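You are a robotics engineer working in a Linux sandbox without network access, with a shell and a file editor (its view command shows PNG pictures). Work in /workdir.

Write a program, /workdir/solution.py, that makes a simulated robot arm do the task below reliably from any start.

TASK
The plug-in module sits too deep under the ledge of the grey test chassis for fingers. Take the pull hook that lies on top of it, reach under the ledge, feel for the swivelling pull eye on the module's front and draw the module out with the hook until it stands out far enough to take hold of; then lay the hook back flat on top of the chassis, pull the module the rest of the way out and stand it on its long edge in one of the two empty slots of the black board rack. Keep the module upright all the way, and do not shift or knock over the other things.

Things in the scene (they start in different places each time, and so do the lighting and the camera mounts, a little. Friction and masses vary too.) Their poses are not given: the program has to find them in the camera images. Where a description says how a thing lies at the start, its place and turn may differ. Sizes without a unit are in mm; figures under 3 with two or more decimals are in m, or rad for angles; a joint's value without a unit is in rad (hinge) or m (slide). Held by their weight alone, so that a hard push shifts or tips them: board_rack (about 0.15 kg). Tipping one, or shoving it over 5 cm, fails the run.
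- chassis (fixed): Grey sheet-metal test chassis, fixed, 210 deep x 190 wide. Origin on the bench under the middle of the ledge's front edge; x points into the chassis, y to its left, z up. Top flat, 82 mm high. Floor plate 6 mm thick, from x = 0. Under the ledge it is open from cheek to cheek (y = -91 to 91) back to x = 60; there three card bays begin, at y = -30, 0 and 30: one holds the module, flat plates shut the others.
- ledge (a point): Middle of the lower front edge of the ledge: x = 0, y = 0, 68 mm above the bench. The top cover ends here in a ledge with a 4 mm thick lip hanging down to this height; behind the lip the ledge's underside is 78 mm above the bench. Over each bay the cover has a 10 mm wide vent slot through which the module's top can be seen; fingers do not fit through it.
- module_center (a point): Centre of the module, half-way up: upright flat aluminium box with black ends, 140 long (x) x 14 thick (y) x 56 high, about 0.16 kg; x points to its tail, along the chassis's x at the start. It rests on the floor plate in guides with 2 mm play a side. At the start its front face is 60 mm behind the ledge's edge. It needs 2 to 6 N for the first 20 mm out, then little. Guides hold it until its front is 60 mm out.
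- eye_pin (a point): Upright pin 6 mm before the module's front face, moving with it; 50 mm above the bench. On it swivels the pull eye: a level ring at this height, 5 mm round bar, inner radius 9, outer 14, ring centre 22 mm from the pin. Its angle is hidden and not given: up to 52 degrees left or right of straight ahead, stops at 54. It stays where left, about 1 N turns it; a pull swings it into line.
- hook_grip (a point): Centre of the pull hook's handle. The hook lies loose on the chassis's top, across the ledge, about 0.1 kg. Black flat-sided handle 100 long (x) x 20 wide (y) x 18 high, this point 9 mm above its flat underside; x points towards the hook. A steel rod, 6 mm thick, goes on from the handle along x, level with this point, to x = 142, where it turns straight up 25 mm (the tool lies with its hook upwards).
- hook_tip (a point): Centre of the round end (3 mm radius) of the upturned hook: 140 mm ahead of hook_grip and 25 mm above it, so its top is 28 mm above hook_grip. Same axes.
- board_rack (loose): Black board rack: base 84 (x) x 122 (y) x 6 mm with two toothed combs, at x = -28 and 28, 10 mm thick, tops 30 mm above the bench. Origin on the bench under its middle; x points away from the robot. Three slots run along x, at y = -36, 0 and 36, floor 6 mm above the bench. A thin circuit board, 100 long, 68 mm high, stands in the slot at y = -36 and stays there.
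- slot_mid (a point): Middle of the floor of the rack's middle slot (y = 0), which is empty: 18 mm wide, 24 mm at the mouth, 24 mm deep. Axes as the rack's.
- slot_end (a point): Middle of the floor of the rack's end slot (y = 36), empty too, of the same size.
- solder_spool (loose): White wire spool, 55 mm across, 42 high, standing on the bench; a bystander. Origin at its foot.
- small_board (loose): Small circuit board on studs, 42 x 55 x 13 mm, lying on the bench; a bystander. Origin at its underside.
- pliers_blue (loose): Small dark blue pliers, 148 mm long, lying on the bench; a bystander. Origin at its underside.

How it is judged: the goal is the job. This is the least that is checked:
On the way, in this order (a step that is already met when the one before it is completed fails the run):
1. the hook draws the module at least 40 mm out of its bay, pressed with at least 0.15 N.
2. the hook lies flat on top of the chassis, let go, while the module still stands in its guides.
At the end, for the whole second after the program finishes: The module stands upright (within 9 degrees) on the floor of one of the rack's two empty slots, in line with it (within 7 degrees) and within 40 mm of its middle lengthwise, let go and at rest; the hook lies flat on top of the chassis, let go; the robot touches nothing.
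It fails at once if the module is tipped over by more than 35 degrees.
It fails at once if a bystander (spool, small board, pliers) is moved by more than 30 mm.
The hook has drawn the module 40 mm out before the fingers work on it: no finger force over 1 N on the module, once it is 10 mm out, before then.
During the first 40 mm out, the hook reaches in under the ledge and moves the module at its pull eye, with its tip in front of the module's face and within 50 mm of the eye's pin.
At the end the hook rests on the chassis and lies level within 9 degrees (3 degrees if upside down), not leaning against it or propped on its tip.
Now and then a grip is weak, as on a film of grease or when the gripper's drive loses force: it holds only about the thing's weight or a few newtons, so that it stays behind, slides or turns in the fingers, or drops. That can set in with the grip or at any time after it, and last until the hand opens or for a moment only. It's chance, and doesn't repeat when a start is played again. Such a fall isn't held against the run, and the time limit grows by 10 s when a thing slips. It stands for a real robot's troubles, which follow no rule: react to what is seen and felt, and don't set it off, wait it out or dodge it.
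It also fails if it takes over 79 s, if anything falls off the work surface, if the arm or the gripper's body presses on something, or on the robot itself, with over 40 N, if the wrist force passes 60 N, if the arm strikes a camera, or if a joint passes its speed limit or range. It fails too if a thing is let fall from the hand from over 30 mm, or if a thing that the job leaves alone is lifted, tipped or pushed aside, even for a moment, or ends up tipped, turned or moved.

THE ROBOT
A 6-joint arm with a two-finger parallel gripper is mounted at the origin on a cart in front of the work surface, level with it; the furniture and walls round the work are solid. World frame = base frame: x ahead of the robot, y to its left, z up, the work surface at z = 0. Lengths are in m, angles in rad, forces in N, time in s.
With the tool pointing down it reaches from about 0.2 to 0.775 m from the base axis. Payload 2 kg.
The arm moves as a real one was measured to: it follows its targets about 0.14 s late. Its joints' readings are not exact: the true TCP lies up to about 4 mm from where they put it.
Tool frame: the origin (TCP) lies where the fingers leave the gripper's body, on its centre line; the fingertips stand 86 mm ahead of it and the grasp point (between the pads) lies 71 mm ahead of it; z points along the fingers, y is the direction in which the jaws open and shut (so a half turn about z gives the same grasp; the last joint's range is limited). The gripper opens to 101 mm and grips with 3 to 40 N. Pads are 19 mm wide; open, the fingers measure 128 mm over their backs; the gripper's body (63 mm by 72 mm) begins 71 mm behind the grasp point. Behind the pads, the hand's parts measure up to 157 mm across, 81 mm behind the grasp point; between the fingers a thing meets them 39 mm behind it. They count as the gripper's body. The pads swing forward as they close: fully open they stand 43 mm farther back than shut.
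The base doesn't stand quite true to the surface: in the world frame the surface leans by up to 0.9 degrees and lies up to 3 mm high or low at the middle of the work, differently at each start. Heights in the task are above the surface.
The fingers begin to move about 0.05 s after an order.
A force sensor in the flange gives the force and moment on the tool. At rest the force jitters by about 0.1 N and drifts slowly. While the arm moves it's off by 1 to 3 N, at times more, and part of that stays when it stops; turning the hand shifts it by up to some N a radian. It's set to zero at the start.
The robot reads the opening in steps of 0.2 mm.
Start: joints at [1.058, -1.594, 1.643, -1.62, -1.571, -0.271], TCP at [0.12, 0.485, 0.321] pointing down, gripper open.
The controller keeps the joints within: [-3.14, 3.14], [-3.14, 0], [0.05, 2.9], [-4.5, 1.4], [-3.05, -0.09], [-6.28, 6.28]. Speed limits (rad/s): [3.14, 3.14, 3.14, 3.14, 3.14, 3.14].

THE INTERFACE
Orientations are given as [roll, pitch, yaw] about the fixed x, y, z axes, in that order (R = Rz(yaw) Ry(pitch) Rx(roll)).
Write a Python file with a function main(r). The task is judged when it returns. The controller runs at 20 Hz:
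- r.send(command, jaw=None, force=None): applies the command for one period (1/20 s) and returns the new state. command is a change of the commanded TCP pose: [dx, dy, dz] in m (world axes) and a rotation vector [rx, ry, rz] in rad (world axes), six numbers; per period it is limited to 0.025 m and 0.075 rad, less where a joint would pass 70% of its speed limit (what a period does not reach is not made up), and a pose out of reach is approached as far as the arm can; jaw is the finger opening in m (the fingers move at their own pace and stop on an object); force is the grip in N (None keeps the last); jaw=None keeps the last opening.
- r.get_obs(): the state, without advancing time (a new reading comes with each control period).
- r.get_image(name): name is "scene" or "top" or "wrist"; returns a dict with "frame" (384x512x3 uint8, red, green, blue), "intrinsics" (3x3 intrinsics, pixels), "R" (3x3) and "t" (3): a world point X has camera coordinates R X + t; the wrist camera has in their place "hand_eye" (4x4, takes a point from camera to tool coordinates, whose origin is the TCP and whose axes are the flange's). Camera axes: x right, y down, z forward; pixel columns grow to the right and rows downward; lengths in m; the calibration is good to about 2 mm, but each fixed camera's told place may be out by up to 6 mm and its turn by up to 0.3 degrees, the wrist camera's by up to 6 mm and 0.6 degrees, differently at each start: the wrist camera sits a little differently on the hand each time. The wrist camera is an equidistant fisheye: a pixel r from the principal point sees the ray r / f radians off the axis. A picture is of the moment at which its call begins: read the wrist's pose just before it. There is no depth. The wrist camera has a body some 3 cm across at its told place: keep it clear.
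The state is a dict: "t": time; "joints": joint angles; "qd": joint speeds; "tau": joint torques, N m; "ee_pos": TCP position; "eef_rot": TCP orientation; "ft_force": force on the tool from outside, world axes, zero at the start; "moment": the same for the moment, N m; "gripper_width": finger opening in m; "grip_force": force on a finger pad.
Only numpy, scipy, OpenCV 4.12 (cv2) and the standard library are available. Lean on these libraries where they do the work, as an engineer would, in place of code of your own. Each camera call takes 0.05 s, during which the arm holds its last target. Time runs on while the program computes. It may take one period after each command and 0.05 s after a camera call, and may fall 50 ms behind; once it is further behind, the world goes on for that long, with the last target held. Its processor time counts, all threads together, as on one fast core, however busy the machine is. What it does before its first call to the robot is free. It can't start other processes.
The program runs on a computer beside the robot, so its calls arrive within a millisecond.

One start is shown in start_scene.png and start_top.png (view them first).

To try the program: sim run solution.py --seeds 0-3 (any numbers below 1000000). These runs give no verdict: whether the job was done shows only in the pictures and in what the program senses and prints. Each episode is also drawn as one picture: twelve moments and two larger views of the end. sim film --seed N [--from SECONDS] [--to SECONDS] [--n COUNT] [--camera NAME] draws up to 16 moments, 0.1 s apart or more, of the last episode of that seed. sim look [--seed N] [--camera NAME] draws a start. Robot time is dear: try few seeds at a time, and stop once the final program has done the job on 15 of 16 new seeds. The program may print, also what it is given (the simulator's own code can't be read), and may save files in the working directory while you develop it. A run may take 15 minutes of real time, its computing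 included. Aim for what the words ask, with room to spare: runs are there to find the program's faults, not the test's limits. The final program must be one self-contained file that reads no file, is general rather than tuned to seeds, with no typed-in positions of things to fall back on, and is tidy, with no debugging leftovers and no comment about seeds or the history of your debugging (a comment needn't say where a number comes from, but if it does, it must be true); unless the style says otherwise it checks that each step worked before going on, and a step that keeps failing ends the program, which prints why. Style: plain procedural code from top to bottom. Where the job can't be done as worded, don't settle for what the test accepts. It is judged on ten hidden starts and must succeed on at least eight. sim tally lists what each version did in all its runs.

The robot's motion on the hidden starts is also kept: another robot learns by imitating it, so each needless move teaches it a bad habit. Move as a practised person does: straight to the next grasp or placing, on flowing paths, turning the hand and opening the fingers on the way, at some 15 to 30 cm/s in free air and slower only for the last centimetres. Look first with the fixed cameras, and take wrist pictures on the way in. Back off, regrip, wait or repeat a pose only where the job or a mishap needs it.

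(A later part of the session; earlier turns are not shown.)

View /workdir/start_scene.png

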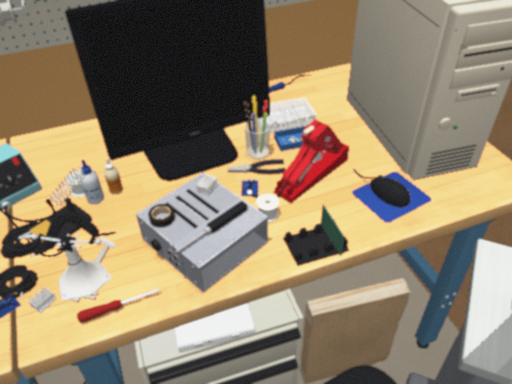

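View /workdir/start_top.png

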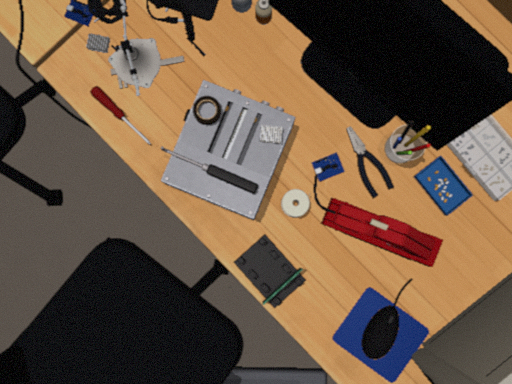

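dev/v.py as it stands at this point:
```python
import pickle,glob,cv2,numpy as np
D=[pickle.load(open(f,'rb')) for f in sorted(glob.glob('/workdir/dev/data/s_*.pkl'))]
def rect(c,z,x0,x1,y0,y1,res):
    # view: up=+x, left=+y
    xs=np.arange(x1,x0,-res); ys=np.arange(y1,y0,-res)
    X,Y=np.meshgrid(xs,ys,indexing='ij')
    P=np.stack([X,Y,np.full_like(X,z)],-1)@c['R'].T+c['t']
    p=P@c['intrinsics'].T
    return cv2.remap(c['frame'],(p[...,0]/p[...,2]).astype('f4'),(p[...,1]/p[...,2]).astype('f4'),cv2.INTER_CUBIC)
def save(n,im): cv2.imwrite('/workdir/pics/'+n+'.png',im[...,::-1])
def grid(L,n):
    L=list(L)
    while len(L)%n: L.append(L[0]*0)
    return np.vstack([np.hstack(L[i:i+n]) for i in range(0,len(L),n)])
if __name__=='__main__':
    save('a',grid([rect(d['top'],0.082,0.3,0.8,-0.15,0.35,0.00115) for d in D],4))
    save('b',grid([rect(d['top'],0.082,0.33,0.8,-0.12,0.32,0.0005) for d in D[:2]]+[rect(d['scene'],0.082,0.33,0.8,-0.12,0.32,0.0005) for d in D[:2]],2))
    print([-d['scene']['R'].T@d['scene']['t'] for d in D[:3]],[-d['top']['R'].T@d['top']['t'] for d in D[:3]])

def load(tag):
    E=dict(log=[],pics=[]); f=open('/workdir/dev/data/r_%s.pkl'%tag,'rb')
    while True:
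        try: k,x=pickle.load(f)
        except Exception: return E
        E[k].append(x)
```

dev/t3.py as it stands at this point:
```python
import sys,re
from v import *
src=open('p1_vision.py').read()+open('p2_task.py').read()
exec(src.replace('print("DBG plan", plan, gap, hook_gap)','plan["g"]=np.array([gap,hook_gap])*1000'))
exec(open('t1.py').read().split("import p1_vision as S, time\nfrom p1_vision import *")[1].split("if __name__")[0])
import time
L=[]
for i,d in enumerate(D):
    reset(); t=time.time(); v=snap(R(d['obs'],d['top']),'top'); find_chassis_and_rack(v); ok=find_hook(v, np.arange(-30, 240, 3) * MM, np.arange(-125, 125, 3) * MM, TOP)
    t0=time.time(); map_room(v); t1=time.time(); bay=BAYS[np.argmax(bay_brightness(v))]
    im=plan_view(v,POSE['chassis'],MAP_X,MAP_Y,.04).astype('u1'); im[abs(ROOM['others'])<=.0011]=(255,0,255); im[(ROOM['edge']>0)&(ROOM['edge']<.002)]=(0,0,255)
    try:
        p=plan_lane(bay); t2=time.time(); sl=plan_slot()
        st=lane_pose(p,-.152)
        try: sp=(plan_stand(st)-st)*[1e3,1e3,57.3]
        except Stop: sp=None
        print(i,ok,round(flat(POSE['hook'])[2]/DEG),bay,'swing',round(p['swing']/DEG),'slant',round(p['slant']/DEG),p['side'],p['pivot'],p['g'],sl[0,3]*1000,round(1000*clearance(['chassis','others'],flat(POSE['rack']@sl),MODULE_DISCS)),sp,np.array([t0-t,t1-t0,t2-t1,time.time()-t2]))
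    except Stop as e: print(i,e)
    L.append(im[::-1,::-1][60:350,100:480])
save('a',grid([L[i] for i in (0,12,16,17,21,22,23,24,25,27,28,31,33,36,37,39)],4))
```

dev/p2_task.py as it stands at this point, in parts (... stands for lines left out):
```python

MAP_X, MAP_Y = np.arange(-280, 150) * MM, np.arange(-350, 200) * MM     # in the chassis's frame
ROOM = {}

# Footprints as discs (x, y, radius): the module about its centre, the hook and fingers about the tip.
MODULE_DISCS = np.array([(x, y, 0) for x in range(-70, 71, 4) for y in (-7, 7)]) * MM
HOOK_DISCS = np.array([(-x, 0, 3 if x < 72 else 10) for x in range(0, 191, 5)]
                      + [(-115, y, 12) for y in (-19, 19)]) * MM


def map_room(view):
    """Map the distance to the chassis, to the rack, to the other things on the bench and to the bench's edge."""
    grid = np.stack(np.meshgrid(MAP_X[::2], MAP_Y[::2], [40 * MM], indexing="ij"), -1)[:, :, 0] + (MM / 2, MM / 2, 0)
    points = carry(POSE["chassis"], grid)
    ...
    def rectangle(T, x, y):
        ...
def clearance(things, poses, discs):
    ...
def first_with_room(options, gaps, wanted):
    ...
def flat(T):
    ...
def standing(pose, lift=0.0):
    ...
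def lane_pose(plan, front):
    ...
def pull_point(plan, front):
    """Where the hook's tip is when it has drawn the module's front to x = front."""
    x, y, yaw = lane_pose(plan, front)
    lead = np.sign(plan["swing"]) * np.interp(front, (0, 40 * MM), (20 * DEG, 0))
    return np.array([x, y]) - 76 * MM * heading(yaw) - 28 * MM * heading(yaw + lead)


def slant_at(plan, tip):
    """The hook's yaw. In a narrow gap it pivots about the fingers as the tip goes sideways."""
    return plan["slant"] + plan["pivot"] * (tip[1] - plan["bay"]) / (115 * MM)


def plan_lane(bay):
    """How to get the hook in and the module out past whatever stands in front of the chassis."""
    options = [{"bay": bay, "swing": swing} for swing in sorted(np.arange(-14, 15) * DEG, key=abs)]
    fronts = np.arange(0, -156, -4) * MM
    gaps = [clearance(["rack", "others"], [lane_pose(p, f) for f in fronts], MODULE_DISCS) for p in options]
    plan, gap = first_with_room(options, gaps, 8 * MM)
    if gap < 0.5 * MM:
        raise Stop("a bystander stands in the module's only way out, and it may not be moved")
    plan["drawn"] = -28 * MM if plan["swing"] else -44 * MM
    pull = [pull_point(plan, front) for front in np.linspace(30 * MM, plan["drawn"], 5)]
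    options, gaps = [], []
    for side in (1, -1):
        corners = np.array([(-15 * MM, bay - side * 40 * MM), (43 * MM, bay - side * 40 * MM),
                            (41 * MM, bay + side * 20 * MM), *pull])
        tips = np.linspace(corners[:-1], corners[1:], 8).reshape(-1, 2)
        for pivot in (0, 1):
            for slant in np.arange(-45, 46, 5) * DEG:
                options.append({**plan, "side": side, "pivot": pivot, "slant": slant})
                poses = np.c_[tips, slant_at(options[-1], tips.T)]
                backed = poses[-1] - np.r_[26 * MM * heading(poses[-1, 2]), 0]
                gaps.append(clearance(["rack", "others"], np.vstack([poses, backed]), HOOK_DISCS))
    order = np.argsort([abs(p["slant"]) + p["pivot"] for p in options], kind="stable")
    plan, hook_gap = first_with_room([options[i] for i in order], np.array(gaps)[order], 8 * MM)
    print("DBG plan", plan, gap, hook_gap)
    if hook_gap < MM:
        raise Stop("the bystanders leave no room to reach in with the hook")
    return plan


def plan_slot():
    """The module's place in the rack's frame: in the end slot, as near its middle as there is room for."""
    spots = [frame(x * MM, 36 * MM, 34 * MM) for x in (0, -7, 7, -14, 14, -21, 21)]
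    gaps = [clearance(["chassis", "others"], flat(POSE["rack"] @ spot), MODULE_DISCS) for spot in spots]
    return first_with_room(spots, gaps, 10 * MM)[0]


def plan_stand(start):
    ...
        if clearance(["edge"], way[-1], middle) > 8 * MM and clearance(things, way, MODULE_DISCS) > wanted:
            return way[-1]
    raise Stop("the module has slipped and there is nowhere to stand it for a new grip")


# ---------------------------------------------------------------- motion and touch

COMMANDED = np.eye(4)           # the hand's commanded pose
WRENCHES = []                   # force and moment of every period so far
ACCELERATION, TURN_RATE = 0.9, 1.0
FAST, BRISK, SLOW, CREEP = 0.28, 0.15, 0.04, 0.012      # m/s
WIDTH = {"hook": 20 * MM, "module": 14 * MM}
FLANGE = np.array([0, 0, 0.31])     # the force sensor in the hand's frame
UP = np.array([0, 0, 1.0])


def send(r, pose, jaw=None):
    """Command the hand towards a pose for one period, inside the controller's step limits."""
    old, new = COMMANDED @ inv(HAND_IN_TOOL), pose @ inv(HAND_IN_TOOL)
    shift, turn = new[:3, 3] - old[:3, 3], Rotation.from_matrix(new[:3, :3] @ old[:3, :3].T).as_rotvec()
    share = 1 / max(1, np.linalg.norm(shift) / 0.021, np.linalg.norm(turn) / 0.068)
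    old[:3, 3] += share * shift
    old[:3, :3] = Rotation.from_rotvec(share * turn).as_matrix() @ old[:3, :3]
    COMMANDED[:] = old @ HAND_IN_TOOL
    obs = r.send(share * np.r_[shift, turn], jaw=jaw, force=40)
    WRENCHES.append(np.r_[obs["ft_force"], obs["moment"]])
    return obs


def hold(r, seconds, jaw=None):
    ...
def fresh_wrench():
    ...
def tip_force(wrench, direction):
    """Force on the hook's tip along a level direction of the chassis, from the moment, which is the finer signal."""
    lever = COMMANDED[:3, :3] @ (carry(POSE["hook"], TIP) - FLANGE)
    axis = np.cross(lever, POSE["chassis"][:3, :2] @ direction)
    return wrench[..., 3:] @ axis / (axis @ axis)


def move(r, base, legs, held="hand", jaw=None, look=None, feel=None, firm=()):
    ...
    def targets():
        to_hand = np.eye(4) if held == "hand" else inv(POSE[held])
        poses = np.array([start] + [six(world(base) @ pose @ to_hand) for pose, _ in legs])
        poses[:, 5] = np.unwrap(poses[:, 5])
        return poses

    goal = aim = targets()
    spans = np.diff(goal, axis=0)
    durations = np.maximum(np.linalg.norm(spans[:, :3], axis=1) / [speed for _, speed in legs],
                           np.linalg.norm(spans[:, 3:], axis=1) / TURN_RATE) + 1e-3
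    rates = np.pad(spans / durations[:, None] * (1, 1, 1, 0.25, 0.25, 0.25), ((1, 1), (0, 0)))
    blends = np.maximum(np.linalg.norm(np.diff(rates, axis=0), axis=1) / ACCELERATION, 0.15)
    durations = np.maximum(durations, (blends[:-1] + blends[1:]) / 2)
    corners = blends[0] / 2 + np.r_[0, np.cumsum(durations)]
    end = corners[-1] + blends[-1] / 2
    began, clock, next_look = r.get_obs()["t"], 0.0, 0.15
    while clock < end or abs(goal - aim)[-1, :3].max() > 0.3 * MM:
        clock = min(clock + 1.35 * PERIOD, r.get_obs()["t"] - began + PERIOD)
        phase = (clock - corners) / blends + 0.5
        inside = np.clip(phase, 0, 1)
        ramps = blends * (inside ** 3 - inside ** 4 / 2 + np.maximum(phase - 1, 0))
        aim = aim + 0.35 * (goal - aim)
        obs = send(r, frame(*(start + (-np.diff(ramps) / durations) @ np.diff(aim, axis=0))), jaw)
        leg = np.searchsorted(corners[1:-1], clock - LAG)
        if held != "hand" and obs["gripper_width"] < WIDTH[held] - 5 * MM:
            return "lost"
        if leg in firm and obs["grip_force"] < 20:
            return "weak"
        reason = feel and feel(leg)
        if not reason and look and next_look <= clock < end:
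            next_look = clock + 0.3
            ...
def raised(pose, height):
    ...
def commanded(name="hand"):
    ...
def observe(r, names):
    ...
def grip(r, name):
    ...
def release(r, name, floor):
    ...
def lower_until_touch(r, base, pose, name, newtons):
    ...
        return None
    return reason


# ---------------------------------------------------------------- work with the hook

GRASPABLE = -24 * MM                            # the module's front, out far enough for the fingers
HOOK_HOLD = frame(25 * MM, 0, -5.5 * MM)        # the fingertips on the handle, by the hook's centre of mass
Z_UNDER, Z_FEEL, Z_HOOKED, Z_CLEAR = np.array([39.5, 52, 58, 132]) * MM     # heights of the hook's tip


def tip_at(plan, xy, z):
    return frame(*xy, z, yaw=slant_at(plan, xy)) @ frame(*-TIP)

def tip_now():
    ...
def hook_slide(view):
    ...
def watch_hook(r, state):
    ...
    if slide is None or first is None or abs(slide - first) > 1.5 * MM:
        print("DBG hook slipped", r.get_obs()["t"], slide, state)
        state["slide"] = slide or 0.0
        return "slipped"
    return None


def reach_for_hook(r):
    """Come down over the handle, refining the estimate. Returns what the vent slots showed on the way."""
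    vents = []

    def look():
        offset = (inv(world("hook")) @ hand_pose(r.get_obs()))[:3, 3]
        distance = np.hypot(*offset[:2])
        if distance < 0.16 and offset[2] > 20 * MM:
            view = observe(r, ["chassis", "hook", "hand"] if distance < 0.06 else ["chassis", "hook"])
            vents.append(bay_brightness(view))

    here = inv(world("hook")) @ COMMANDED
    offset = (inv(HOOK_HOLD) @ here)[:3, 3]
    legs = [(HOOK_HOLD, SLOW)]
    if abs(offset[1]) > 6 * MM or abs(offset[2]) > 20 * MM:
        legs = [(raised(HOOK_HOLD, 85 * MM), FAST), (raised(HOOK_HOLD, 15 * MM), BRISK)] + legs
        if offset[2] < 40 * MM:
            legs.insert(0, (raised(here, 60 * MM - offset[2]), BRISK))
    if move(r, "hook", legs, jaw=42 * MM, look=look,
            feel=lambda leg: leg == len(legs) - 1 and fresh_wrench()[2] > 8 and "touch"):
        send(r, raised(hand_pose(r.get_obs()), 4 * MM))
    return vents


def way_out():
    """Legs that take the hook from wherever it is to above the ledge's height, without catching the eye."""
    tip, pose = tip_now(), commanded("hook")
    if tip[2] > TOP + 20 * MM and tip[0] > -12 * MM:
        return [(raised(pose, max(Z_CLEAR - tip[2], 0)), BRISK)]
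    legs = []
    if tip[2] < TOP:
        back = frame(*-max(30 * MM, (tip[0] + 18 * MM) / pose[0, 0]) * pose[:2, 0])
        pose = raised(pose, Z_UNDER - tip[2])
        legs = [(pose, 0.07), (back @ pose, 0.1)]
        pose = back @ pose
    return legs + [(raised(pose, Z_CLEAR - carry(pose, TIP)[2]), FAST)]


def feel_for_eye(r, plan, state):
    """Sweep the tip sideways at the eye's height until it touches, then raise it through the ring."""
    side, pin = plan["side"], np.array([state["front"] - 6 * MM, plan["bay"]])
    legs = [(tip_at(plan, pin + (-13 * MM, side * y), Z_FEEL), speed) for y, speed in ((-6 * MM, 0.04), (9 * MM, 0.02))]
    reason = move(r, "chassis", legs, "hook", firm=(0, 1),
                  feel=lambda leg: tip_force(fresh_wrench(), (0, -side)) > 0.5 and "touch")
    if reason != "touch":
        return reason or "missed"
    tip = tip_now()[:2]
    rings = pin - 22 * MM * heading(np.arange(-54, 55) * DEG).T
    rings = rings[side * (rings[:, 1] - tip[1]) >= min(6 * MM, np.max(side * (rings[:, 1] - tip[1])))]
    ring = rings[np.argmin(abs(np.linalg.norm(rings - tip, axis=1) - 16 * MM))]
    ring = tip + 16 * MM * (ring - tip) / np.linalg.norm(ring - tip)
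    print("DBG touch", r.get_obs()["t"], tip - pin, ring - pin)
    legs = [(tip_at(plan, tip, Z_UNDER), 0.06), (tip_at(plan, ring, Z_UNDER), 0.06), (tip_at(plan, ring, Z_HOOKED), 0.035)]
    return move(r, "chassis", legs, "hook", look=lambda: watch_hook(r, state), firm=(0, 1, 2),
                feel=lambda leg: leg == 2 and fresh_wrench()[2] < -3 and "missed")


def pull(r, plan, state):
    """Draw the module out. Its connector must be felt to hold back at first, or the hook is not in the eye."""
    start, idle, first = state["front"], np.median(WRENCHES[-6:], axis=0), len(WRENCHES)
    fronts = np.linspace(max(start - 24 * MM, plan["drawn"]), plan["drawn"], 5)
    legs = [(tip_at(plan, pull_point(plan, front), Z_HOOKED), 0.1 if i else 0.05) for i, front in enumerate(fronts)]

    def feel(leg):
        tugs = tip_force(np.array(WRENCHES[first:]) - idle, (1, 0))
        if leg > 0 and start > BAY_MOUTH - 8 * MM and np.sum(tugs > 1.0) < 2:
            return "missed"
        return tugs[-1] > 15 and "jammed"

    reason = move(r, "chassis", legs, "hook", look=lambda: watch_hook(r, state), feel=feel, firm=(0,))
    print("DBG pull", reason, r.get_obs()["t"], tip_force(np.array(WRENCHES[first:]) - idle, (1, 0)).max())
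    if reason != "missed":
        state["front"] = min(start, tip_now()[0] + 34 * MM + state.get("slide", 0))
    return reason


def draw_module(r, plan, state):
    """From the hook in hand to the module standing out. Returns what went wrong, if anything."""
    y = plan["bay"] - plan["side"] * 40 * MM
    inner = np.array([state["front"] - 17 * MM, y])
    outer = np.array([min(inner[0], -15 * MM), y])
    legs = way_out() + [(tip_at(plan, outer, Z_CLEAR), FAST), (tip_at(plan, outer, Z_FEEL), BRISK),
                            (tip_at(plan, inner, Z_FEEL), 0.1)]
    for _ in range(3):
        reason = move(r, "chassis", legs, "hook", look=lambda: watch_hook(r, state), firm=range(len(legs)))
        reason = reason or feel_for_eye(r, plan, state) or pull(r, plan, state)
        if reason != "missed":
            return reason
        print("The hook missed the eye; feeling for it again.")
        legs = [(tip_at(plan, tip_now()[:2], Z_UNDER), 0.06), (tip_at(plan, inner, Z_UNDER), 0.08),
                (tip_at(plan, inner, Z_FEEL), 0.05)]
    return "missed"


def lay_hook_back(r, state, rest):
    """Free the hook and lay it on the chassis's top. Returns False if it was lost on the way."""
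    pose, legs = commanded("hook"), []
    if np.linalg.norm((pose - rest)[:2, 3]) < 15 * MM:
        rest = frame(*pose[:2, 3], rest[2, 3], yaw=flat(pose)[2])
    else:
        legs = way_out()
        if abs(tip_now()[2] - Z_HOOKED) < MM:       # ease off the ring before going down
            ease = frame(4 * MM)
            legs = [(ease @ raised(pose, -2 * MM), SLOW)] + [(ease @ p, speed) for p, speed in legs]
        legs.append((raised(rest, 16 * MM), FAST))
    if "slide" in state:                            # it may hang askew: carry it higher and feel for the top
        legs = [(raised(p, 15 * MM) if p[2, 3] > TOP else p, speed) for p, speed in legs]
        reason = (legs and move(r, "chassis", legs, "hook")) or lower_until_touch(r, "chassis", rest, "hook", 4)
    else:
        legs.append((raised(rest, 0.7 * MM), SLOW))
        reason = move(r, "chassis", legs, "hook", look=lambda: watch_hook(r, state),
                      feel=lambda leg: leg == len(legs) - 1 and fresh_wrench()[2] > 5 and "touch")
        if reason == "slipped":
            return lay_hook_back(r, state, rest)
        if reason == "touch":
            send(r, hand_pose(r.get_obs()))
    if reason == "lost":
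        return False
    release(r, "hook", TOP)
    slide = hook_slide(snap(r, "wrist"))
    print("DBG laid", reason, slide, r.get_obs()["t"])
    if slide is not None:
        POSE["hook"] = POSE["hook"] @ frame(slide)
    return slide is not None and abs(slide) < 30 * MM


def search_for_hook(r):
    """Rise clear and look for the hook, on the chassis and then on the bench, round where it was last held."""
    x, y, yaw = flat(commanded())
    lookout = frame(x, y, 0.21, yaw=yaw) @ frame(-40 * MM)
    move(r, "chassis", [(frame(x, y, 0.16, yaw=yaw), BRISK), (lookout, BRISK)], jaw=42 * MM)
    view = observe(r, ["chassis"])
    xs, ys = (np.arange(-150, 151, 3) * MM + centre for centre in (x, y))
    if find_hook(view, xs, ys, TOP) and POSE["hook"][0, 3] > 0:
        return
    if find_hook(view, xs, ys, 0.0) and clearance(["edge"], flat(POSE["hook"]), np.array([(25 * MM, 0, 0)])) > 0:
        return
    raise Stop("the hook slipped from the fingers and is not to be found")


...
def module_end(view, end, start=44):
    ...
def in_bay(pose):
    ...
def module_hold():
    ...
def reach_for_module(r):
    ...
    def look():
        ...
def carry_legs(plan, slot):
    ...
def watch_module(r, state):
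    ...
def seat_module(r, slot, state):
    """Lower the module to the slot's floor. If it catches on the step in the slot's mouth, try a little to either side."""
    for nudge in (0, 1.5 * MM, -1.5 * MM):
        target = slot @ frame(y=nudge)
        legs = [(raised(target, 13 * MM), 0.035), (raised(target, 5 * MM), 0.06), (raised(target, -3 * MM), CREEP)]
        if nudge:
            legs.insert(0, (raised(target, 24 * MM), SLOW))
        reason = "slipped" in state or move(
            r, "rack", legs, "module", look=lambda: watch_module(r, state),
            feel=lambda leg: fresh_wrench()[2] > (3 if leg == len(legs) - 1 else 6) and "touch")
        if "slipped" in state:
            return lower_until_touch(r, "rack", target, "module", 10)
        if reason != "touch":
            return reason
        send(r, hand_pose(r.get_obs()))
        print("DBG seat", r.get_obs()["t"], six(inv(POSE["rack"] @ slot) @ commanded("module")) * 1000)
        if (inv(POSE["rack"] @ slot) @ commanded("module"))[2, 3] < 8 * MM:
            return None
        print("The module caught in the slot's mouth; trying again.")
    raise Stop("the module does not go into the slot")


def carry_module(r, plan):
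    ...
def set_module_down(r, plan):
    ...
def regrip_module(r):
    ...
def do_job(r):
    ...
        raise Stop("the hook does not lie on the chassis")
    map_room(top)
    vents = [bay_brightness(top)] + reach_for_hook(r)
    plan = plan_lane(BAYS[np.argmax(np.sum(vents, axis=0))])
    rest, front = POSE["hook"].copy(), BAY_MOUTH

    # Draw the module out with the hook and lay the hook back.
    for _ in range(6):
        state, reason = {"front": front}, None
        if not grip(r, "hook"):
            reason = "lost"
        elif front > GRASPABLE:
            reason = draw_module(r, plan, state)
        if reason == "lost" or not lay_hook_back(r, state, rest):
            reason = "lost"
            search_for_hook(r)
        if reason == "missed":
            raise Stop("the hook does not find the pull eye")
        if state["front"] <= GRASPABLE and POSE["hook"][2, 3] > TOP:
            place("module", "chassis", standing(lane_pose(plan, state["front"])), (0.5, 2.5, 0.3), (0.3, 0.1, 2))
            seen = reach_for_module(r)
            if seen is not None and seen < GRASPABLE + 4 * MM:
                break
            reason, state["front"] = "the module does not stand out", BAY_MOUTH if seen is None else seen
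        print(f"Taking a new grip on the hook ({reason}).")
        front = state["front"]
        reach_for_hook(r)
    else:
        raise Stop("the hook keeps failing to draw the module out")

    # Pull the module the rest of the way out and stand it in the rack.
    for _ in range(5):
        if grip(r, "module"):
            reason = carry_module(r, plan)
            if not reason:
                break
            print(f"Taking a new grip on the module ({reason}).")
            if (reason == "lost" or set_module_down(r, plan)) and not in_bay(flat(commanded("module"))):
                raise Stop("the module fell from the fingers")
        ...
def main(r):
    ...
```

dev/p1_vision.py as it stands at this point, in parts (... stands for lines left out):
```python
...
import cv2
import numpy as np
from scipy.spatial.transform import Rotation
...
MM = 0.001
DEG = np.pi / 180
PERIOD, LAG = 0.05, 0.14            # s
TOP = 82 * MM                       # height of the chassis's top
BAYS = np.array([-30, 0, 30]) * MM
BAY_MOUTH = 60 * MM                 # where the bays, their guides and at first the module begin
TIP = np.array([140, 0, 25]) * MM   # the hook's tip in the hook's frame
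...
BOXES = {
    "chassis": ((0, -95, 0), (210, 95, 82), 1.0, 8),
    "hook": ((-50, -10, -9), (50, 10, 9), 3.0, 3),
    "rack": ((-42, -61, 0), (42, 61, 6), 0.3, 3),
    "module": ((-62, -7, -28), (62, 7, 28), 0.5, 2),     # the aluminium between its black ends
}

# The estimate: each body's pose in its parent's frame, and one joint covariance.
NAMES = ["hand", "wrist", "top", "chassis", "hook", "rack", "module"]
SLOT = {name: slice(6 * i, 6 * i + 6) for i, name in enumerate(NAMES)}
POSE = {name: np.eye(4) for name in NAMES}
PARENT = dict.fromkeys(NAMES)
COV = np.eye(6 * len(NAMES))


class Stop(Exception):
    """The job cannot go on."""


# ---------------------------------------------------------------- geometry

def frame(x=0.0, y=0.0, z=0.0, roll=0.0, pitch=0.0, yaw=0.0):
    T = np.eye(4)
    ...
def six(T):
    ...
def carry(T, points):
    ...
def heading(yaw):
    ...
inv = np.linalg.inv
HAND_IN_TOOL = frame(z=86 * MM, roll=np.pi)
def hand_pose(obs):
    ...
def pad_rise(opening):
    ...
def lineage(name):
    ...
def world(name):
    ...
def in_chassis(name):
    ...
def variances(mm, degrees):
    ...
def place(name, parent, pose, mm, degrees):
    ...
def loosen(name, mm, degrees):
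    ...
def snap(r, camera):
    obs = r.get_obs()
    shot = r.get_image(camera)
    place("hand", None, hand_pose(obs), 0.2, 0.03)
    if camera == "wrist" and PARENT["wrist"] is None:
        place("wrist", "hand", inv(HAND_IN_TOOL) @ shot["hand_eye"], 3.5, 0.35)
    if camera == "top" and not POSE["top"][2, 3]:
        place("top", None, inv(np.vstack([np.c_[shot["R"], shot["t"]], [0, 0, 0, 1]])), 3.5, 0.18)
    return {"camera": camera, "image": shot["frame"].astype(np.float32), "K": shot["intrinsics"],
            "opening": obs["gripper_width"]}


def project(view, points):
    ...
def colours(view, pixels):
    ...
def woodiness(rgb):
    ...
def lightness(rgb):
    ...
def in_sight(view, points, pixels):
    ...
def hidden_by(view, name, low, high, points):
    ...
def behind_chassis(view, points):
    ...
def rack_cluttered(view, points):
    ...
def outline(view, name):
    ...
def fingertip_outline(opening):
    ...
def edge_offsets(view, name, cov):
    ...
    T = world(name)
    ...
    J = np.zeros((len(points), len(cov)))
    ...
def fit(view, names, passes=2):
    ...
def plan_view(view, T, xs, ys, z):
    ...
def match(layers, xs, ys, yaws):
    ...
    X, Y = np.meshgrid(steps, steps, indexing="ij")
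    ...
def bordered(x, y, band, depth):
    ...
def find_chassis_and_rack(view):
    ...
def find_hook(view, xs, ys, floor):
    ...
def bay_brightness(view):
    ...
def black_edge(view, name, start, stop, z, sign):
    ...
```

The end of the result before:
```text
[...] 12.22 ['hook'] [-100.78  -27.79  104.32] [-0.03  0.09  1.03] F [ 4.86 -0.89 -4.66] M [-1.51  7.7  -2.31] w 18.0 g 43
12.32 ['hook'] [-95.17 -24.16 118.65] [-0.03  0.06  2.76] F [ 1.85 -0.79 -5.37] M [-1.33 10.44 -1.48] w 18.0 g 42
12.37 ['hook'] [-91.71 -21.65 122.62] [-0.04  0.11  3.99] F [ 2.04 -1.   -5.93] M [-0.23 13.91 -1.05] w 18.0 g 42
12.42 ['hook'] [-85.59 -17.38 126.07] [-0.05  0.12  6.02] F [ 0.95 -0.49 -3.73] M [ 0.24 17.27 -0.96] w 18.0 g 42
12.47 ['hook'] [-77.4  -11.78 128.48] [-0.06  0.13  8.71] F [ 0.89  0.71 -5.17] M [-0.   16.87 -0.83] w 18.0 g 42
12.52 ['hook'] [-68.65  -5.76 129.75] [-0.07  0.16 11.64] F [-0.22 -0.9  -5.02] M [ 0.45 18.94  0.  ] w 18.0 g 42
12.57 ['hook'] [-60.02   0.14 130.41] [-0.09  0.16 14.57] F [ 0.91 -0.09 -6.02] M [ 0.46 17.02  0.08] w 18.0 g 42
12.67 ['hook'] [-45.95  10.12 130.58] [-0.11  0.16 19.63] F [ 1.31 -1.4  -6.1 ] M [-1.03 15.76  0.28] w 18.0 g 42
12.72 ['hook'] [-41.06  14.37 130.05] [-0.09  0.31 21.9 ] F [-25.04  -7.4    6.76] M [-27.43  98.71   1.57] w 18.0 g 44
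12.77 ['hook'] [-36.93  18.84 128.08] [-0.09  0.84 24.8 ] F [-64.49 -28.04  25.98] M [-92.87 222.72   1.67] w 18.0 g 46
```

```bash
cd /workdir/dev && cat > t8.py <<'E'
from v import *
import sys
exec(open('p1_vision.py').read())
for tag in sys.argv[1:]:
    E=load(tag); out=[]; last=None
    for o,c,P,Q in E['log']:
        held=[n for n in('hook','module') if Q[n]=='hand']
        k=(held[0][0] if held else '-',round(o['grip_force']/3)*3 if held else 0,round(o['gripper_width']*1000,1) if held else 0)
        if k!=last: out.append('%.1f:%s%d/%.1f'%(o['t'],k[0],o['grip_force'],k[2]))
        last=k
    print(tag,'minR %.3f'%min(np.hypot(*o['ee_pos'][:2]) for o,_,_,_ in E['log']),'q3max %.2f'%max(o['joints'][2] for o,_,_,_ in E['log']),' '.join(out))
E
python3 t8.py weak1 ok1 crash5 41108 48863 37406 41210 9390 36457; python3 t3.py | cut -c1-150
```

```text
weak1 minR 0.438 q3max 2.20 0.2:-0/0.0 4.0:h36/18.3 4.1:h12/19.5 4.1:h9/19.7 4.3:h7/19.7 4.4:h7/19.5 4.4:h7/19.5 4.5:h7/19.3 4.6:h0/6.9 4.6:h1/0.4 4.7:h1/0.0 14.4:h7/-0.0 14.4:h8/-0.0 14.5:h17/0.0 14.6:h24/0.2 14.6:h33/0.2
ok1 minR 0.438 q3max 2.20 0.2:-0/0.0 4.0:h36/18.3 15.0:h0/23.5 15.0:h0/29.8 15.1:h0/35.3 15.1:h0/35.9 15.2:-0/0.0 18.1:m35/12.4 18.3:m34/12.2 21.7:m43/12.2 21.7:m59/12.2
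crash5 minR 0.459 q3max 2.15 0.3:-0/0.0 4.3:h36/18.3 6.9:h39/18.0 6.9:h43/18.0 12.1:h43/18.0 12.7:h43/18.0
41108 minR 0.433 q3max 2.21 0.2:-0/0.0 4.0:h36/18.3 13.9:h0/23.5 13.9:h0/29.8 14.0:h0/36.1 14.0:h0/38.0 14.1:-0/0.0 16.9:m34/12.4 17.0:m34/12.2 19.8:m38/12.2 19.9:m37/12.2 20.0:m0/17.4 20.1:m0/23.7 20.1:m0/30.0 20.2:m0/31.9 20.2:-0/0.0
48863 minR 0.432 q3max 2.22 0.2:-0/0.0 4.0:h36/18.5 14.1:h0/23.5 14.2:h0/29.8 14.2:h0/36.1 14.3:h0/38.0 14.4:-0/0.0 17.4:m35/12.4 21.0:m38/12.4 21.1:m36/12.4 21.2:m0/17.4 21.3:m0/23.7 21.3:m0/30.2 21.4:m0/31.9 21.4:-0/0.0
37406 minR 0.432 q3max 2.20 0.2:-0/0.0 4.0:h36/18.1 14.6:h0/23.3 14.6:h0/29.6 14.7:h0/35.9 14.7:h0/38.0 14.8:-0/0.0 18.1:m35/12.2 22.2:m37/12.2 22.3:m37/12.2 22.5:m0/17.4 22.5:m0/23.7 22.6:m0/30.0 22.6:m0/31.9 22.7:-0/0.0
41210 minR 0.468 q3max 2.08 0.2:-0/0.0 4.0:h36/18.5 14.4:h0/23.5 14.4:h0/29.8 14.5:h0/36.1 14.5:h0/38.0 14.6:-0/0.0 17.9:m35/12.4 21.8:m0/17.4 21.9:m0/23.7 21.9:m0/30.0 22.0:m0/31.9 22.0:-0/0.0
9390 minR 0.457 q3max 2.06 0.2:-0/0.0 4.1:h36/18.0 16.4:h37/18.0 16.5:h37/18.0 16.7:h0/23.1 16.7:h0/29.4 16.8:h0/35.7 16.8:h0/38.0 16.9:-0/0.0 20.2:m35/12.2 20.3:m31/12.4 20.3:m17/13.2 20.4:m16/13.2 21.5:m0/18.3 21.6:m0/24.6 21.6:m0/30.8 21.7:m0/31.9 21.8:-0/0.0 22.4:m35/12.2 26.5:m0/17.4 26.6:m0/23.7 26.6:m0/30.0 26.7:m0/31.9 26.8:-0/0.0 28.0:m37/12.4 28.1:m35/12.2 30.7:m0/17.2 30.7:m0/23.5 30.8:m0/29.8 30.8:m0/31.9 30.9:-0/0.0
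36457 minR 0.453 q3max 2.16 0.2:-0/0.0 4.0:h37/18.5 14.7:h0/23.5 14.8:h0/29.8 14.8:h0/36.1 14.9:h0/38.0 14.9:-0/0.0 17.9:m35/12.4 18.1:m17/13.2 18.2:m13/13.4 18.2:m12/13.4 18.7:m37/12.0 18.7:m41/12.0 19.2:m0/17.0 19.3:m0/23.3 19.3:m0/29.6 19.4:m0/31.9 19.5:-0/0.0 20.1:m35/12.4 23.1:m0/17.4 23.2:m0/23.7 23.2:m0/30.0 23.3:m0/31.9 23.4:-0/0.0 24.4:m35/12.4 26.9:m0/17.4 26.9:m0/23.7 27.0:m0/30.0 27.0:m0/31.9 27.1:-0/0.0 27.8:m35/12.4 29.7:m0/17.4 29.8:m0/23.7 29.8:m0/30.0 29.9:m0/31.9 29.9:-0/0.0
0 True 76 -0.03 swing 0 slant 0 1 0 [90.5  57.63] 0.0 15 [  0. -60.   0.] [0.26 0.04 0.08 0.02]
1 True 89 -0.03 swing 0 slant 0 1 0 [93.5  58.02] 0.0 41 [  0. -40.   0.] [0.25 0.03 0.06 0.01]
2 True 89 0.0 swing 0 slant 0 1 0 [99.5  41.54] 0.0 14 [  0. -30.   0.] [0.24 0.03 0.06 0.01]
3 True 105 0.03 swing 0 slant 0 1 0 [69.5 53.5] 0.0 39 [  0. -80.   0.] [0.24 0.03 0.06 0.04]
4 True 104 0.0 swing 0 slant 0 1 0 [99.5 83.5] -14.0 11 [  0. -50.   0.] [0.25 0.03 0.06 0.01]
5 True 81 -0.03 swing 0 slant 0 1 0 [105.5  69.5] 0.0 49 [0. 0. 0.] [0.24 0.03 0.06 0.  ]
6 True 76 -0.03 swing 0 slant 0 1 0 [91.5 55.5] -14.0 16 [  0. -20.   0.] [0.24 0.03 0.06 0.  ]
7 True 93 0.03 swing 0 slant 0 1 0 [69.5  54.21] 0.0 21 [ 10. -70.  30.] [0.28 0.03 0.07 0.05]
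8 True 77 -0.03 swing 0 slant 0 -1 0 [69.51 31.58] 0.0 21 [  0. -10.   0.] [0.27 0.03 0.05 0.  ]
9 True 99 0.0 swing 0 slant 0 1 0 [92.46 34.37] 0.0 36 [0. 0. 0.] [0.19 0.03 0.05 0.  ]
10 True 82 -0.03 swing 0 slant 0 1 0 [90.5 28.8] 0.0 48 [0. 0. 0.] [0.22 0.02 0.04 0.  ]
11 True 91 0.03 swing 0 slant 0 1 0 [69.5  53.72] 0.0 60 [ 10. -50.  30.] [0.18 0.02 0.04 0.02]
12 True 104 0.0 swing -9 slant -35 -1 0 [3.47 9.6 ] 0.0 29 [ 0.  0. 45.] [0.19 0.02 0.04 0.03]
13 True 90 -0.03 swing 0 slant 0 1 0 [89.5  27.35] 0.0 51 [0. 0. 0.] [0.18 0.02 0.04 0.  ]
14 True 105 0.0 swing 0 slant 0 1 0 [99.5 83.5] 0.0 61 [  0. -40.   0.] [0.18 0.02 0.04 0.01]
15 True 88 -0.03 swing 0 slant 0 1 0 [91.5 55.5] 0.0 20 [0. 0. 0.] [0.18 0.02 0.04 0.  ]
16 True 93 -0.03 swing 0 slant 0 1 0 [86.5  27.06] 0.0 34 [0. 0. 0.] [0.19 0.02 0.04 0.  ]
17 True 87 0.03 swing 0 slant 0 1 0 [72.5  8.5] 0.0 46 [  0. -40.   0.] [0.2  0.02 0.04 0.01]
18 True 95 0.03 swing 0 slant 0 -1 0 [53.5  11.85] 0.0 58 [0. 0. 0.] [0.25 0.03 0.07 0.  ]
19 True 94 0.03 swing 0 slant 0 1 0 [69.5 53.5] 0.0 22 [  10. -110.   30.] [0.27 0.03 0.06 0.09]
20 True 93 0.0 swing 0 slant -10 -1 0 [29.5  10.79] 0.0 49 [0. 0. 0.] [0.21 0.03 0.06 0.  ]
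21 True 97 0.03 swing 0 slant -20 -1 0 [13.5  10.65] -14.0 16 [  0. -10.  30.] [0.28 0.04 0.08 0.02]
22 True 102 0.0 swing -6 slant -30 -1 0 [ 8.62 12.72] 0.0 36 [0. 0. 0.] [0.27 0.03 0.07 0.  ]
23 True 76 -0.03 swing 0 slant -10 -1 0 [31.52 15.06] 0.0 11 [0. 0. 0.] [0.29 0.04 0.08 0.  ]
24 True 98 0.03 swing 0 slant -10 -1 0 [27.52 16.03] 0.0 19 [0. 0. 0.] [0.18 0.02 0.05 0.  ]
25 True 94 -0.03 swing -6 slant -30 -1 0 [ 8.91 15.41] 0.0 31 [0. 0. 0.] [0.18 0.03 0.06 0.  ]
26 True 94 0.03 swing 0 slant 0 -1 0 [62.51 31.18] 0.0 24 [0. 0. 0.] [0.26 0.03 0.06 0.  ]
27 True 103 -0.03 swing -5 slant -30 -1 0 [ 9.73 15.53] 0.0 51 [0. 0. 0.] [0.25 0.02 0.06 0.  ]
28 True 98 0.0 swing -6 slant -30 -1 0 [ 8.93 14.24] -7.0 13 [  0. -10.  15.] [0.3  0.03 0.07 0.  ]
29 True 101 0.03 swing 0 slant 0 1 0 [69.5 53.5] 0.0 15 [  0. -40.  15.] [0.27 0.03 0.07 0.01]
30 True 76 0.0 swing 0 slant 0 -1 0 [53.5  12.02] 0.0 50 [0. 0. 0.] [0.29 0.03 0.06 0.  ]
31 True 84 0.0 swing 0 slant -5 -1 0 [47.5  13.63] 0.0 61 [  0. -10.   0.] [0.26 0.03 0.08 0.  ]
32 True 96 0.03 swing 0 slant 0 -1 0 [52.5   8.88] 0.0 39 [  0. -30.   0.] [0.31 0.03 0.07 0.01]
33 True 73 -0.03 swing 6 slant 15 1 1 [8.71 1.59] 0.0 18 [0. 0. 0.] [0.29 0.03 0.06 0.  ]
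34 True 75 0.0 swing 0 slant -10 -1 0 [21.52  8.14] -7.0 16 [  0. -10.   0.] [0.2  0.03 0.06 0.  ]
35 True 101 0.0 swing 0 slant 0 1 0 [125.5 107.5] 0.0 43 [ 10. -80.  30.] [0.26 0.03 0.06 0.07]
36 True 72 -0.03 swing -8 slant -35 -1 0 [1.3  9.28] 0.0 57 [ 10.  10. -15.] [0.18 0.02 0.05 0.  ]
37 True 71 0.03 swing -10 slant -35 -1 0 [2.17 7.22] 0.0 33 [ 0.  0. 30.] [0.18 0.02 0.04 0.01]
38 True 83 0.0 swing 0 slant 0 1 0 [85.5 21.5] -7.0 10 [  0. -30.  15.] [0.18 0.02 0.04 0.01]
39 True 102 -0.03 swing 0 slant 0 1 0 [85.5  34.12] 0.0 41 [0. 0. 0.] [0.18 0.02 0.04 0.  ]
```

```bash
cd /workdir/dev && cp p2_task.py p2_old.py && python3 - <<'E'
s=open('p2_task.py').read()
def rep(a,b,n=1):
    global s
    assert s.count(a)==n,(a,s.count(a))
    s=s.replace(a,b)
def between(a,b,new):
    global s
    i=s.index(a); j=s.index(b,i); s=s[:i]+new+s[j:]
rep('''ROOM = {}

''','''ROOM = {}
REACH = 128 * MM        # from the fingers to the hook's tip

''')
rep('[(-115, y, 12) for y','[(-REACH / MM, y, 12) for y')
rep('(tip[1] - plan["bay"]) / (115 * MM)','(tip[1] - plan["bay"]) / REACH')
between('def plan_lane(bay):','def plan_slot():','''def hook_gap(plan, corners):
    """The hook's least gap to the things on the bench and to the chassis's cheeks as its tip runs through corners."""
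    tips = np.linspace(corners[:-1], corners[1:], 8).reshape(-1, 2)
    slants = slant_at(plan, tips.T)
    mouth = tips[:, 1] - np.maximum(tips[:, 0], 0) * np.tan(slants)
    return min(clearance(["rack", "others"], np.c_[tips, slants], HOOK_DISCS), 87 * MM - abs(mouth).max())


def plan_lane(bay):
    """How to get the hook in and the module out past whatever stands in front of the chassis."""
    options = [{"bay": bay, "swing": swing} for swing in sorted(np.arange(-14, 15) * DEG, key=abs)]
    fronts = np.arange(0, -156, -4) * MM
    gaps = [clearance(["rack", "others"], [lane_pose(p, f) for f in fronts], MODULE_DISCS) for p in options]
    plan, gap = first_with_room(options, gaps, 8 * MM)
    if gap < 0.5 * MM:
        raise Stop("a bystander stands in the module's only way out, and it may not be moved")
    plan["drawn"] = -28 * MM if plan["swing"] else -44 * MM
    pull = [pull_point(plan, front) for front in np.linspace(30 * MM, plan["drawn"], 5)]
    options = [{**plan, "pivot": pivot, "slant": slant, "entry": entry, "exit": leave}
               for pivot in (0, 1) for slant in sorted(np.arange(-45, 46, 5) * DEG, key=abs)
               for entry, leave in ((1, 1), (-1, 1), (-1, -1))]
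    gaps = [hook_gap(p, np.array([(-15 * MM, entry_lane(p)), (43 * MM, entry_lane(p)), (41 * MM, bay - p["entry"] * 20 * MM),
                                  *pull, pull[-1] + (0, p["exit"] * SIDESTEP)])) for p in options]
    plan, hgap = first_with_room(options, gaps, 8 * MM)
    print("DBG plan", plan, gap, hgap)
    if hgap < MM:
        raise Stop("the bystanders leave no room to reach in with the hook")
    return plan


''')
rep('''def slant_at(plan, tip):''','''def entry_lane(plan):
    """The y at which the tip goes in under the ledge, clear of the eye however that is turned."""
    return plan["bay"] + plan["entry"] * 40 * MM


def slant_at(plan, tip):''')
rep('''REACH = 128 * MM        # from the fingers to the hook's tip
''','''REACH = 128 * MM        # from the fingers to the hook's tip
SIDESTEP = 26 * MM      # takes the tip out from under the ring
''')
rep('''WRENCHES = []                   # force and moment of every period so far
''','''WRENCHES, PAD_FORCES = [], []   # what was felt in every period so far
''')
rep('0.28, 0.15, 0.04, 0.012','0.28, 0.15, 0.04, 0.008')
rep('''    WRENCHES.append(np.r_[obs["ft_force"], obs["moment"]])
''','''    WRENCHES.append(np.r_[obs["ft_force"], obs["moment"]])
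    PAD_FORCES.append(obs["grip_force"])
''')
rep('''    return wrench[..., 3:] @ axis / (axis @ axis)
''','''    weights = axis * (1, 1, 3)      # the hand's own inertia shows least about the upright
    return wrench[..., 3:] @ weights / (axis @ weights)


def grip_unsound():
    """A sound grip keeps a steady pad force, a little below the one ordered."""
    return PAD_FORCES[-1] < 20 or min(PAD_FORCES[-3:]) > 40.5
''')
rep('''        if leg in firm and obs["grip_force"] < 20:
            return "weak"
        reason = feel and feel(leg)
        if not reason and look and next_look <= clock < end:
''','''        if leg in firm and grip_unsound():
            return "weak"
        reason = feel and feel(leg)
        if not reason and len(WRENCHES) > 9 and np.linalg.norm(fresh_wrench()[:3]) > 35:
            send(r, hand_pose(obs))
            raise Stop("the hand has run into something")
        if not reason and look and next_look <= clock < end and legs[leg][1] > CREEP:
''')
between('HOOK_HOLD = frame','def reach_for_hook','''HOOK_HOLD = frame(TIP[0] - REACH, 0, -5.5 * MM)   # the fingertips on the handle, at the hook's centre of mass
DIP = 3 * DEG                                   # nose down, so that the tip can go low with the handle clear
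Z_FREE, Z_UNDER, Z_FEEL, Z_HOOKED, Z_CLEAR = np.array([34, 38, 53.5, 58, 132]) * MM     # heights of the tip


def tip_at(plan, xy, z):
    return frame(*xy, z, pitch=DIP, yaw=slant_at(plan, xy)) @ frame(*-TIP)


def tip_now():
    return carry(commanded("hook"), TIP)


def hook_slide(view):
    """How far ahead of its estimated place the black handle is seen to end; None if it is not seen."""
    end = black_edge(view, "hook", 22, 110, 6.5, 1)
    return None if end is None else (end - 50) * MM


def watch_hook(r, state):
    """Keep the chassis in view, and tell whether the handle has moved in the fingers since the first look."""
    slide = hook_slide(observe(r, ["chassis"]))
    print("DBG slide", r.get_obs()["t"], slide)
    if slide is not None and abs(slide) < 1.5 * MM and "seen" in state:
        return None
    POSE["hook"] = POSE["hook"] @ frame(slide or 0.0)
    if slide is None or "seen" in state:
        print("DBG hook slipped", r.get_obs()["t"], slide, state)
        state["askew"] = True
        return "slipped"
    state["seen"] = True
    return None


''')
between('def way_out():','def feel_for_eye','''def way_out(plan):
    """Legs that take the hook from wherever it is to above the ledge: down out of the eye, aside, back and up."""
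    (x, y, z), legs = tip_now(), []
    if z > TOP:
        return [(raised(commanded("hook"), max(Z_CLEAR - z, 0)), BRISK)]
    if abs(y - entry_lane(plan)) > 3 * MM and z < Z_HOOKED + 6 * MM:
        if z > Z_FEEL + MM:
            x += 4 * MM                 # ease off the ring first
            legs.append((tip_at(plan, (x, y), z - 2 * MM), SLOW))
        z, aside = (Z_FREE, y + plan["exit"] * SIDESTEP) if x < -15 * MM else (Z_UNDER, entry_lane(plan))
        legs += [(tip_at(plan, (x, y), z), 0.08), (tip_at(plan, (x, aside), z), 0.07)]
        y = aside
    if x > -15 * MM:
        x = -15 * MM
        legs.append((tip_at(plan, (x, y), z), 0.1))
    return legs + [(tip_at(plan, (x, y), Z_CLEAR), FAST)]


''')
rep('side, pin = plan["side"], np','side, pin = -plan["entry"], np')
rep('tip_now()[0] + 34 * MM + state.get("slide", 0))','tip_now()[0] + 34 * MM)')
between('def draw_module','def search_for_hook','''def draw_module(r, plan, state):
    """From the hook in hand to the module standing out. Returns what went wrong, if anything."""
    inner = np.array([state["front"] - 17 * MM, entry_lane(plan)])
    outer = np.array([min(inner[0], -15 * MM), inner[1]])
    legs = way_out(plan) + [(tip_at(plan, outer, Z_CLEAR), FAST), (tip_at(plan, outer, Z_FEEL), BRISK),
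                            (tip_at(plan, inner, Z_FEEL), 0.1)]
    for _ in range(2):
        reason = move(r, "chassis", legs, "hook", look=lambda: watch_hook(r, state), firm=range(len(legs)))
        reason = reason or feel_for_eye(r, plan, state) or pull(r, plan, state)
        if reason != "missed":
            break
        print("The hook missed the eye.")
        legs = [(tip_at(plan, tip_now()[:2], Z_UNDER), 0.06), (tip_at(plan, inner, Z_UNDER), 0.08),
                (tip_at(plan, inner, Z_FEEL), 0.05)]
    return reason


def lay_hook_back(r, plan, state, rest):
    """Free the hook and lay it on the chassis's top. Returns False if it was lost on the way."""
    def feel(leg):
        x, _, z = tip_now()
        aside = plan["exit"] if x < -15 * MM else plan["entry"]
        if z < Z_UNDER + 4 * MM and tip_force(fresh_wrench(), (0, -aside)) > 0.9:
            return "caught"
        return z > TOP and leg == len(legs) - 1 and fresh_wrench()[2] > 5 and "touch"

    for _ in range(5):
        pose, legs = commanded("hook"), []
        if np.linalg.norm((pose - rest)[:2, 3]) < 15 * MM:
            rest = frame(*pose[:2, 3], rest[2, 3], yaw=flat(pose)[2])
        else:
            legs = way_out(plan) + [(raised(rest, 16 * MM), FAST)]
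        if "askew" in state or grip_unsound():      # carry it higher and feel for the top
            legs = [(raised(p, 15 * MM) if p[2, 3] > TOP else p, speed) for p, speed in legs]
            reason = (legs and move(r, "chassis", legs, "hook", feel=feel)) or lower_until_touch(r, "chassis", rest, "hook", 4)
        else:
            legs.append((raised(rest, 0.7 * MM), SLOW))
            reason = move(r, "chassis", legs, "hook", look=lambda: watch_hook(r, state), feel=feel, firm=range(len(legs) - 1))
        print("DBG lay", reason, r.get_obs()["t"], tip_now() * 1000)
        if reason == "caught":                      # the tip is higher than it was thought to be
            POSE["hook"] = POSE["hook"] @ HOOK_HOLD @ frame(pitch=-2.5 * DEG) @ inv(HOOK_HOLD)
        elif reason not in ("slipped", "weak"):
            break
        state["askew"] = True
    else:
        raise Stop("the hook does not come free of the eye")
    if reason == "lost":
        return False
    if reason == "touch":
        send(r, hand_pose(r.get_obs()))
    release(r, "hook", TOP)
    slide = hook_slide(snap(r, "wrist"))
    print("DBG laid", reason, slide, r.get_obs()["t"])
    if slide is not None:
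        POSE["hook"] = POSE["hook"] @ frame(slide)
    return slide is not None and abs(slide) < 30 * MM


''')
rep('np.array([(25 * MM, 0, 0)])) > 0','np.array([(HOOK_HOLD[0, 3], 0, 0)])) > 0')
rep('(raised(target, 5 * MM), 0.06), (raised','(raised(target, 3.5 * MM), 0.05), (raised')
rep('not lay_hook_back(r, state, rest)','not lay_hook_back(r, plan, state, rest)')
rep('''        if reason == "missed":
            raise Stop("the hook does not find the pull eye")
''','')
rep('for _ in range(6):\n        state','for _ in range(5):\n        state')
open('p2_task.py','w').write(s)
s=open('p1_vision.py').read()
rep('''    place("hand", None, hand_pose(obs), 0.2, 0.03)
''','''    place("hand", None, hand_pose(obs), 0.2, 0.03)
    blur = 0.06 * (COMMANDED - POSE["hand"])[:3, 3]     # a moving hand's place is less sure along its way
    COV[:3, :3] += np.outer(blur, blur)
''')
rep('''COV = np.eye(6 * len(NAMES))
''','''COV = np.eye(6 * len(NAMES))
COMMANDED = np.eye(4)               # the hand's commanded pose
''')
open('p1_vision.py','w').write(s)
s=open('p2_task.py').read()
rep('''COMMANDED = np.eye(4)           # the hand's commanded pose
''','')
open('p2_task.py','w').write(s)
s=open('t3.py').read()
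s=s.replace('plan, gap, hook_gap','plan, gap, hgap').replace('[gap,hook_gap]','[gap,hgap]').replace("p['side']","p['entry'],p['exit']")
open('t3.py','w').write(s)
E
python3 t3.py | cut -c1-150
```

```text
0 True 76 -0.03 swing 0 slant 0 1 1 0 [90.5 37. ] 0.0 15 [  0. -60.   0.] [0.18 0.04 0.09 0.03]
1 True 89 -0.03 swing 0 slant 0 1 1 0 [93.5 37. ] 0.0 41 [  0. -40.   0.] [0.27 0.03 0.08 0.01]
2 True 89 0.0 swing 0 slant 0 1 1 0 [99.5 47. ] 0.0 14 [  0. -30.   0.] [0.28 0.03 0.08 0.01]
3 True 105 0.03 swing 0 slant 0 1 1 0 [69.5 17. ] 0.0 39 [  0. -80.   0.] [0.27 0.03 0.08 0.04]
4 True 104 0.0 swing 0 slant 0 1 1 0 [99.5 47. ] -14.0 11 [  0. -50.   0.] [0.26 0.02 0.07 0.01]
5 True 81 -0.03 swing 0 slant 0 1 1 0 [105.5  37. ] 0.0 49 [0. 0. 0.] [0.28 0.03 0.08 0.  ]
6 True 76 -0.03 swing 0 slant 0 1 1 0 [91.5 37. ] -14.0 16 [  0. -20.   0.] [0.29 0.03 0.08 0.  ]
7 True 93 0.03 swing 0 slant 0 1 1 0 [69.5 17. ] 0.0 21 [ 10. -70.  30.] [0.27 0.03 0.07 0.05]
8 True 77 -0.03 swing 0 slant 0 1 1 0 [69.51 26.79] 0.0 21 [  0. -10.   0.] [0.28 0.03 0.07 0.  ]
9 True 99 0.0 swing 0 slant 0 1 1 0 [92.46 47.  ] 0.0 36 [0. 0. 0.] [0.28 0.03 0.07 0.  ]
10 True 82 -0.03 swing 0 slant 0 1 1 0 [90.5 37. ] 0.0 48 [0. 0. 0.] [0.27 0.03 0.08 0.  ]
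11 True 91 0.03 swing 0 slant 0 1 1 0 [69.5 17. ] 0.0 60 [ 10. -50.  30.] [0.27 0.03 0.07 0.04]
12 True 104 0.0 swing -9 slant -30 1 1 0 [3.47 9.6 ] 0.0 29 [ 0.  0. 45.] [0.27 0.02 0.07 0.05]
13 True 90 -0.03 swing 0 slant 0 1 1 0 [89.5 37. ] 0.0 51 [0. 0. 0.] [0.26 0.03 0.08 0.  ]
14 True 105 0.0 swing 0 slant 0 1 1 0 [99.5 47. ] 0.0 61 [  0. -40.   0.] [0.28 0.03 0.07 0.01]
15 True 88 -0.03 swing 0 slant 0 1 1 0 [91.5 37. ] 0.0 20 [0. 0. 0.] [0.27 0.03 0.07 0.  ]
16 True 93 -0.03 swing 0 slant 0 1 1 0 [86.5 37. ] 0.0 34 [0. 0. 0.] [0.29 0.03 0.07 0.  ]
17 True 87 0.03 swing 0 slant 0 1 1 0 [72.5 17. ] 0.0 46 [  0. -40.   0.] [0.25 0.03 0.08 0.01]
18 True 95 0.03 swing 0 slant 0 1 1 0 [53.5 17. ] 0.0 58 [0. 0. 0.] [0.28 0.03 0.09 0.  ]
19 True 94 0.03 swing 0 slant 0 1 1 0 [69.5 17. ] 0.0 22 [  10. -110.   30.] [0.27 0.03 0.08 0.1 ]
20 True 93 0.0 swing 0 slant -5 1 1 0 [29.5 10.4] 0.0 49 [0. 0. 0.] [0.26 0.03 0.08 0.  ]
21 True 97 0.03 swing 0 slant -10 1 1 1 [13.5  15.36] -14.0 16 [  0. -10.  30.] [0.26 0.03 0.08 0.02]
22 True 102 0.0 swing -6 slant -25 1 1 0 [ 8.62 13.8 ] 0.0 36 [0. 0. 0.] [0.29 0.04 0.07 0.  ]
23 True 76 -0.03 swing 0 slant -10 1 1 0 [31.52 14.26] 0.0 11 [0. 0. 0.] [0.26 0.03 0.07 0.  ]
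24 True 98 0.03 swing 0 slant -10 1 1 0 [27.52  9.42] 0.0 19 [0. 0. 0.] [0.28 0.03 0.08 0.  ]
25 True 94 -0.03 swing -6 slant -25 1 1 0 [ 8.91 12.82] 0.0 31 [0. 0. 0.] [0.27 0.03 0.07 0.  ]
26 True 94 0.03 swing 0 slant 0 1 1 0 [62.51 17.  ] 0.0 24 [0. 0. 0.] [0.26 0.03 0.08 0.  ]
27 True 103 -0.03 swing -5 slant -25 1 1 0 [ 9.73 14.24] 0.0 51 [0. 0. 0.] [0.28 0.03 0.09 0.  ]
28 True 98 0.0 swing -6 slant -25 1 1 0 [ 8.93 13.71] -7.0 13 [  0. -10.  15.] [0.27 0.03 0.07 0.01]
29 True 101 0.03 swing 0 slant 0 1 1 0 [69.5 17. ] 0.0 15 [  0. -40.  15.] [0.27 0.03 0.08 0.01]
30 True 76 0.0 swing 0 slant 0 1 1 0 [53.5 17.5] 0.0 50 [0. 0. 0.] [0.28 0.03 0.07 0.  ]
31 True 84 0.0 swing 0 slant 0 1 1 0 [47.5   8.12] 0.0 61 [  0. -10.   0.] [0.26 0.03 0.08 0.  ]
32 True 96 0.03 swing 0 slant 0 1 1 0 [52.5  8.5] 0.0 39 [  0. -30.   0.] [0.23 0.03 0.05 0.  ]
33 True 73 -0.03 swing 6 slant 15 -1 -1 1 [8.71 6.44] 0.0 18 [0. 0. 0.] [0.17 0.02 0.04 0.  ]
34 True 75 0.0 swing 0 slant -15 1 1 0 [21.52 16.84] -7.0 16 [  0. -10.   0.] [0.17 0.02 0.05 0.  ]
35 True 101 0.0 swing 0 slant 0 1 1 0 [125.5  47. ] 0.0 43 [ 10. -80.  30.] [0.17 0.02 0.05 0.04]
36 True 72 -0.03 swing -8 slant -30 1 1 0 [1.3  9.28] 0.0 57 [ 10.  10. -15.] [0.18 0.02 0.05 0.  ]
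37 True 71 0.03 swing -10 slant -25 1 1 1 [2.17 7.22] 0.0 33 [ 0.  0. 30.] [0.18 0.02 0.05 0.01]
38 True 83 0.0 swing 0 slant 0 1 1 0 [85.5 47. ] -7.0 10 [  0. -30.  15.] [0.18 0.02 0.07 0.01]
39 True 102 -0.03 swing 0 slant 0 1 1 0 [85.5 37. ] 0.0 41 [0. 0. 0.] [0.27 0.03 0.08 0.  ]
```

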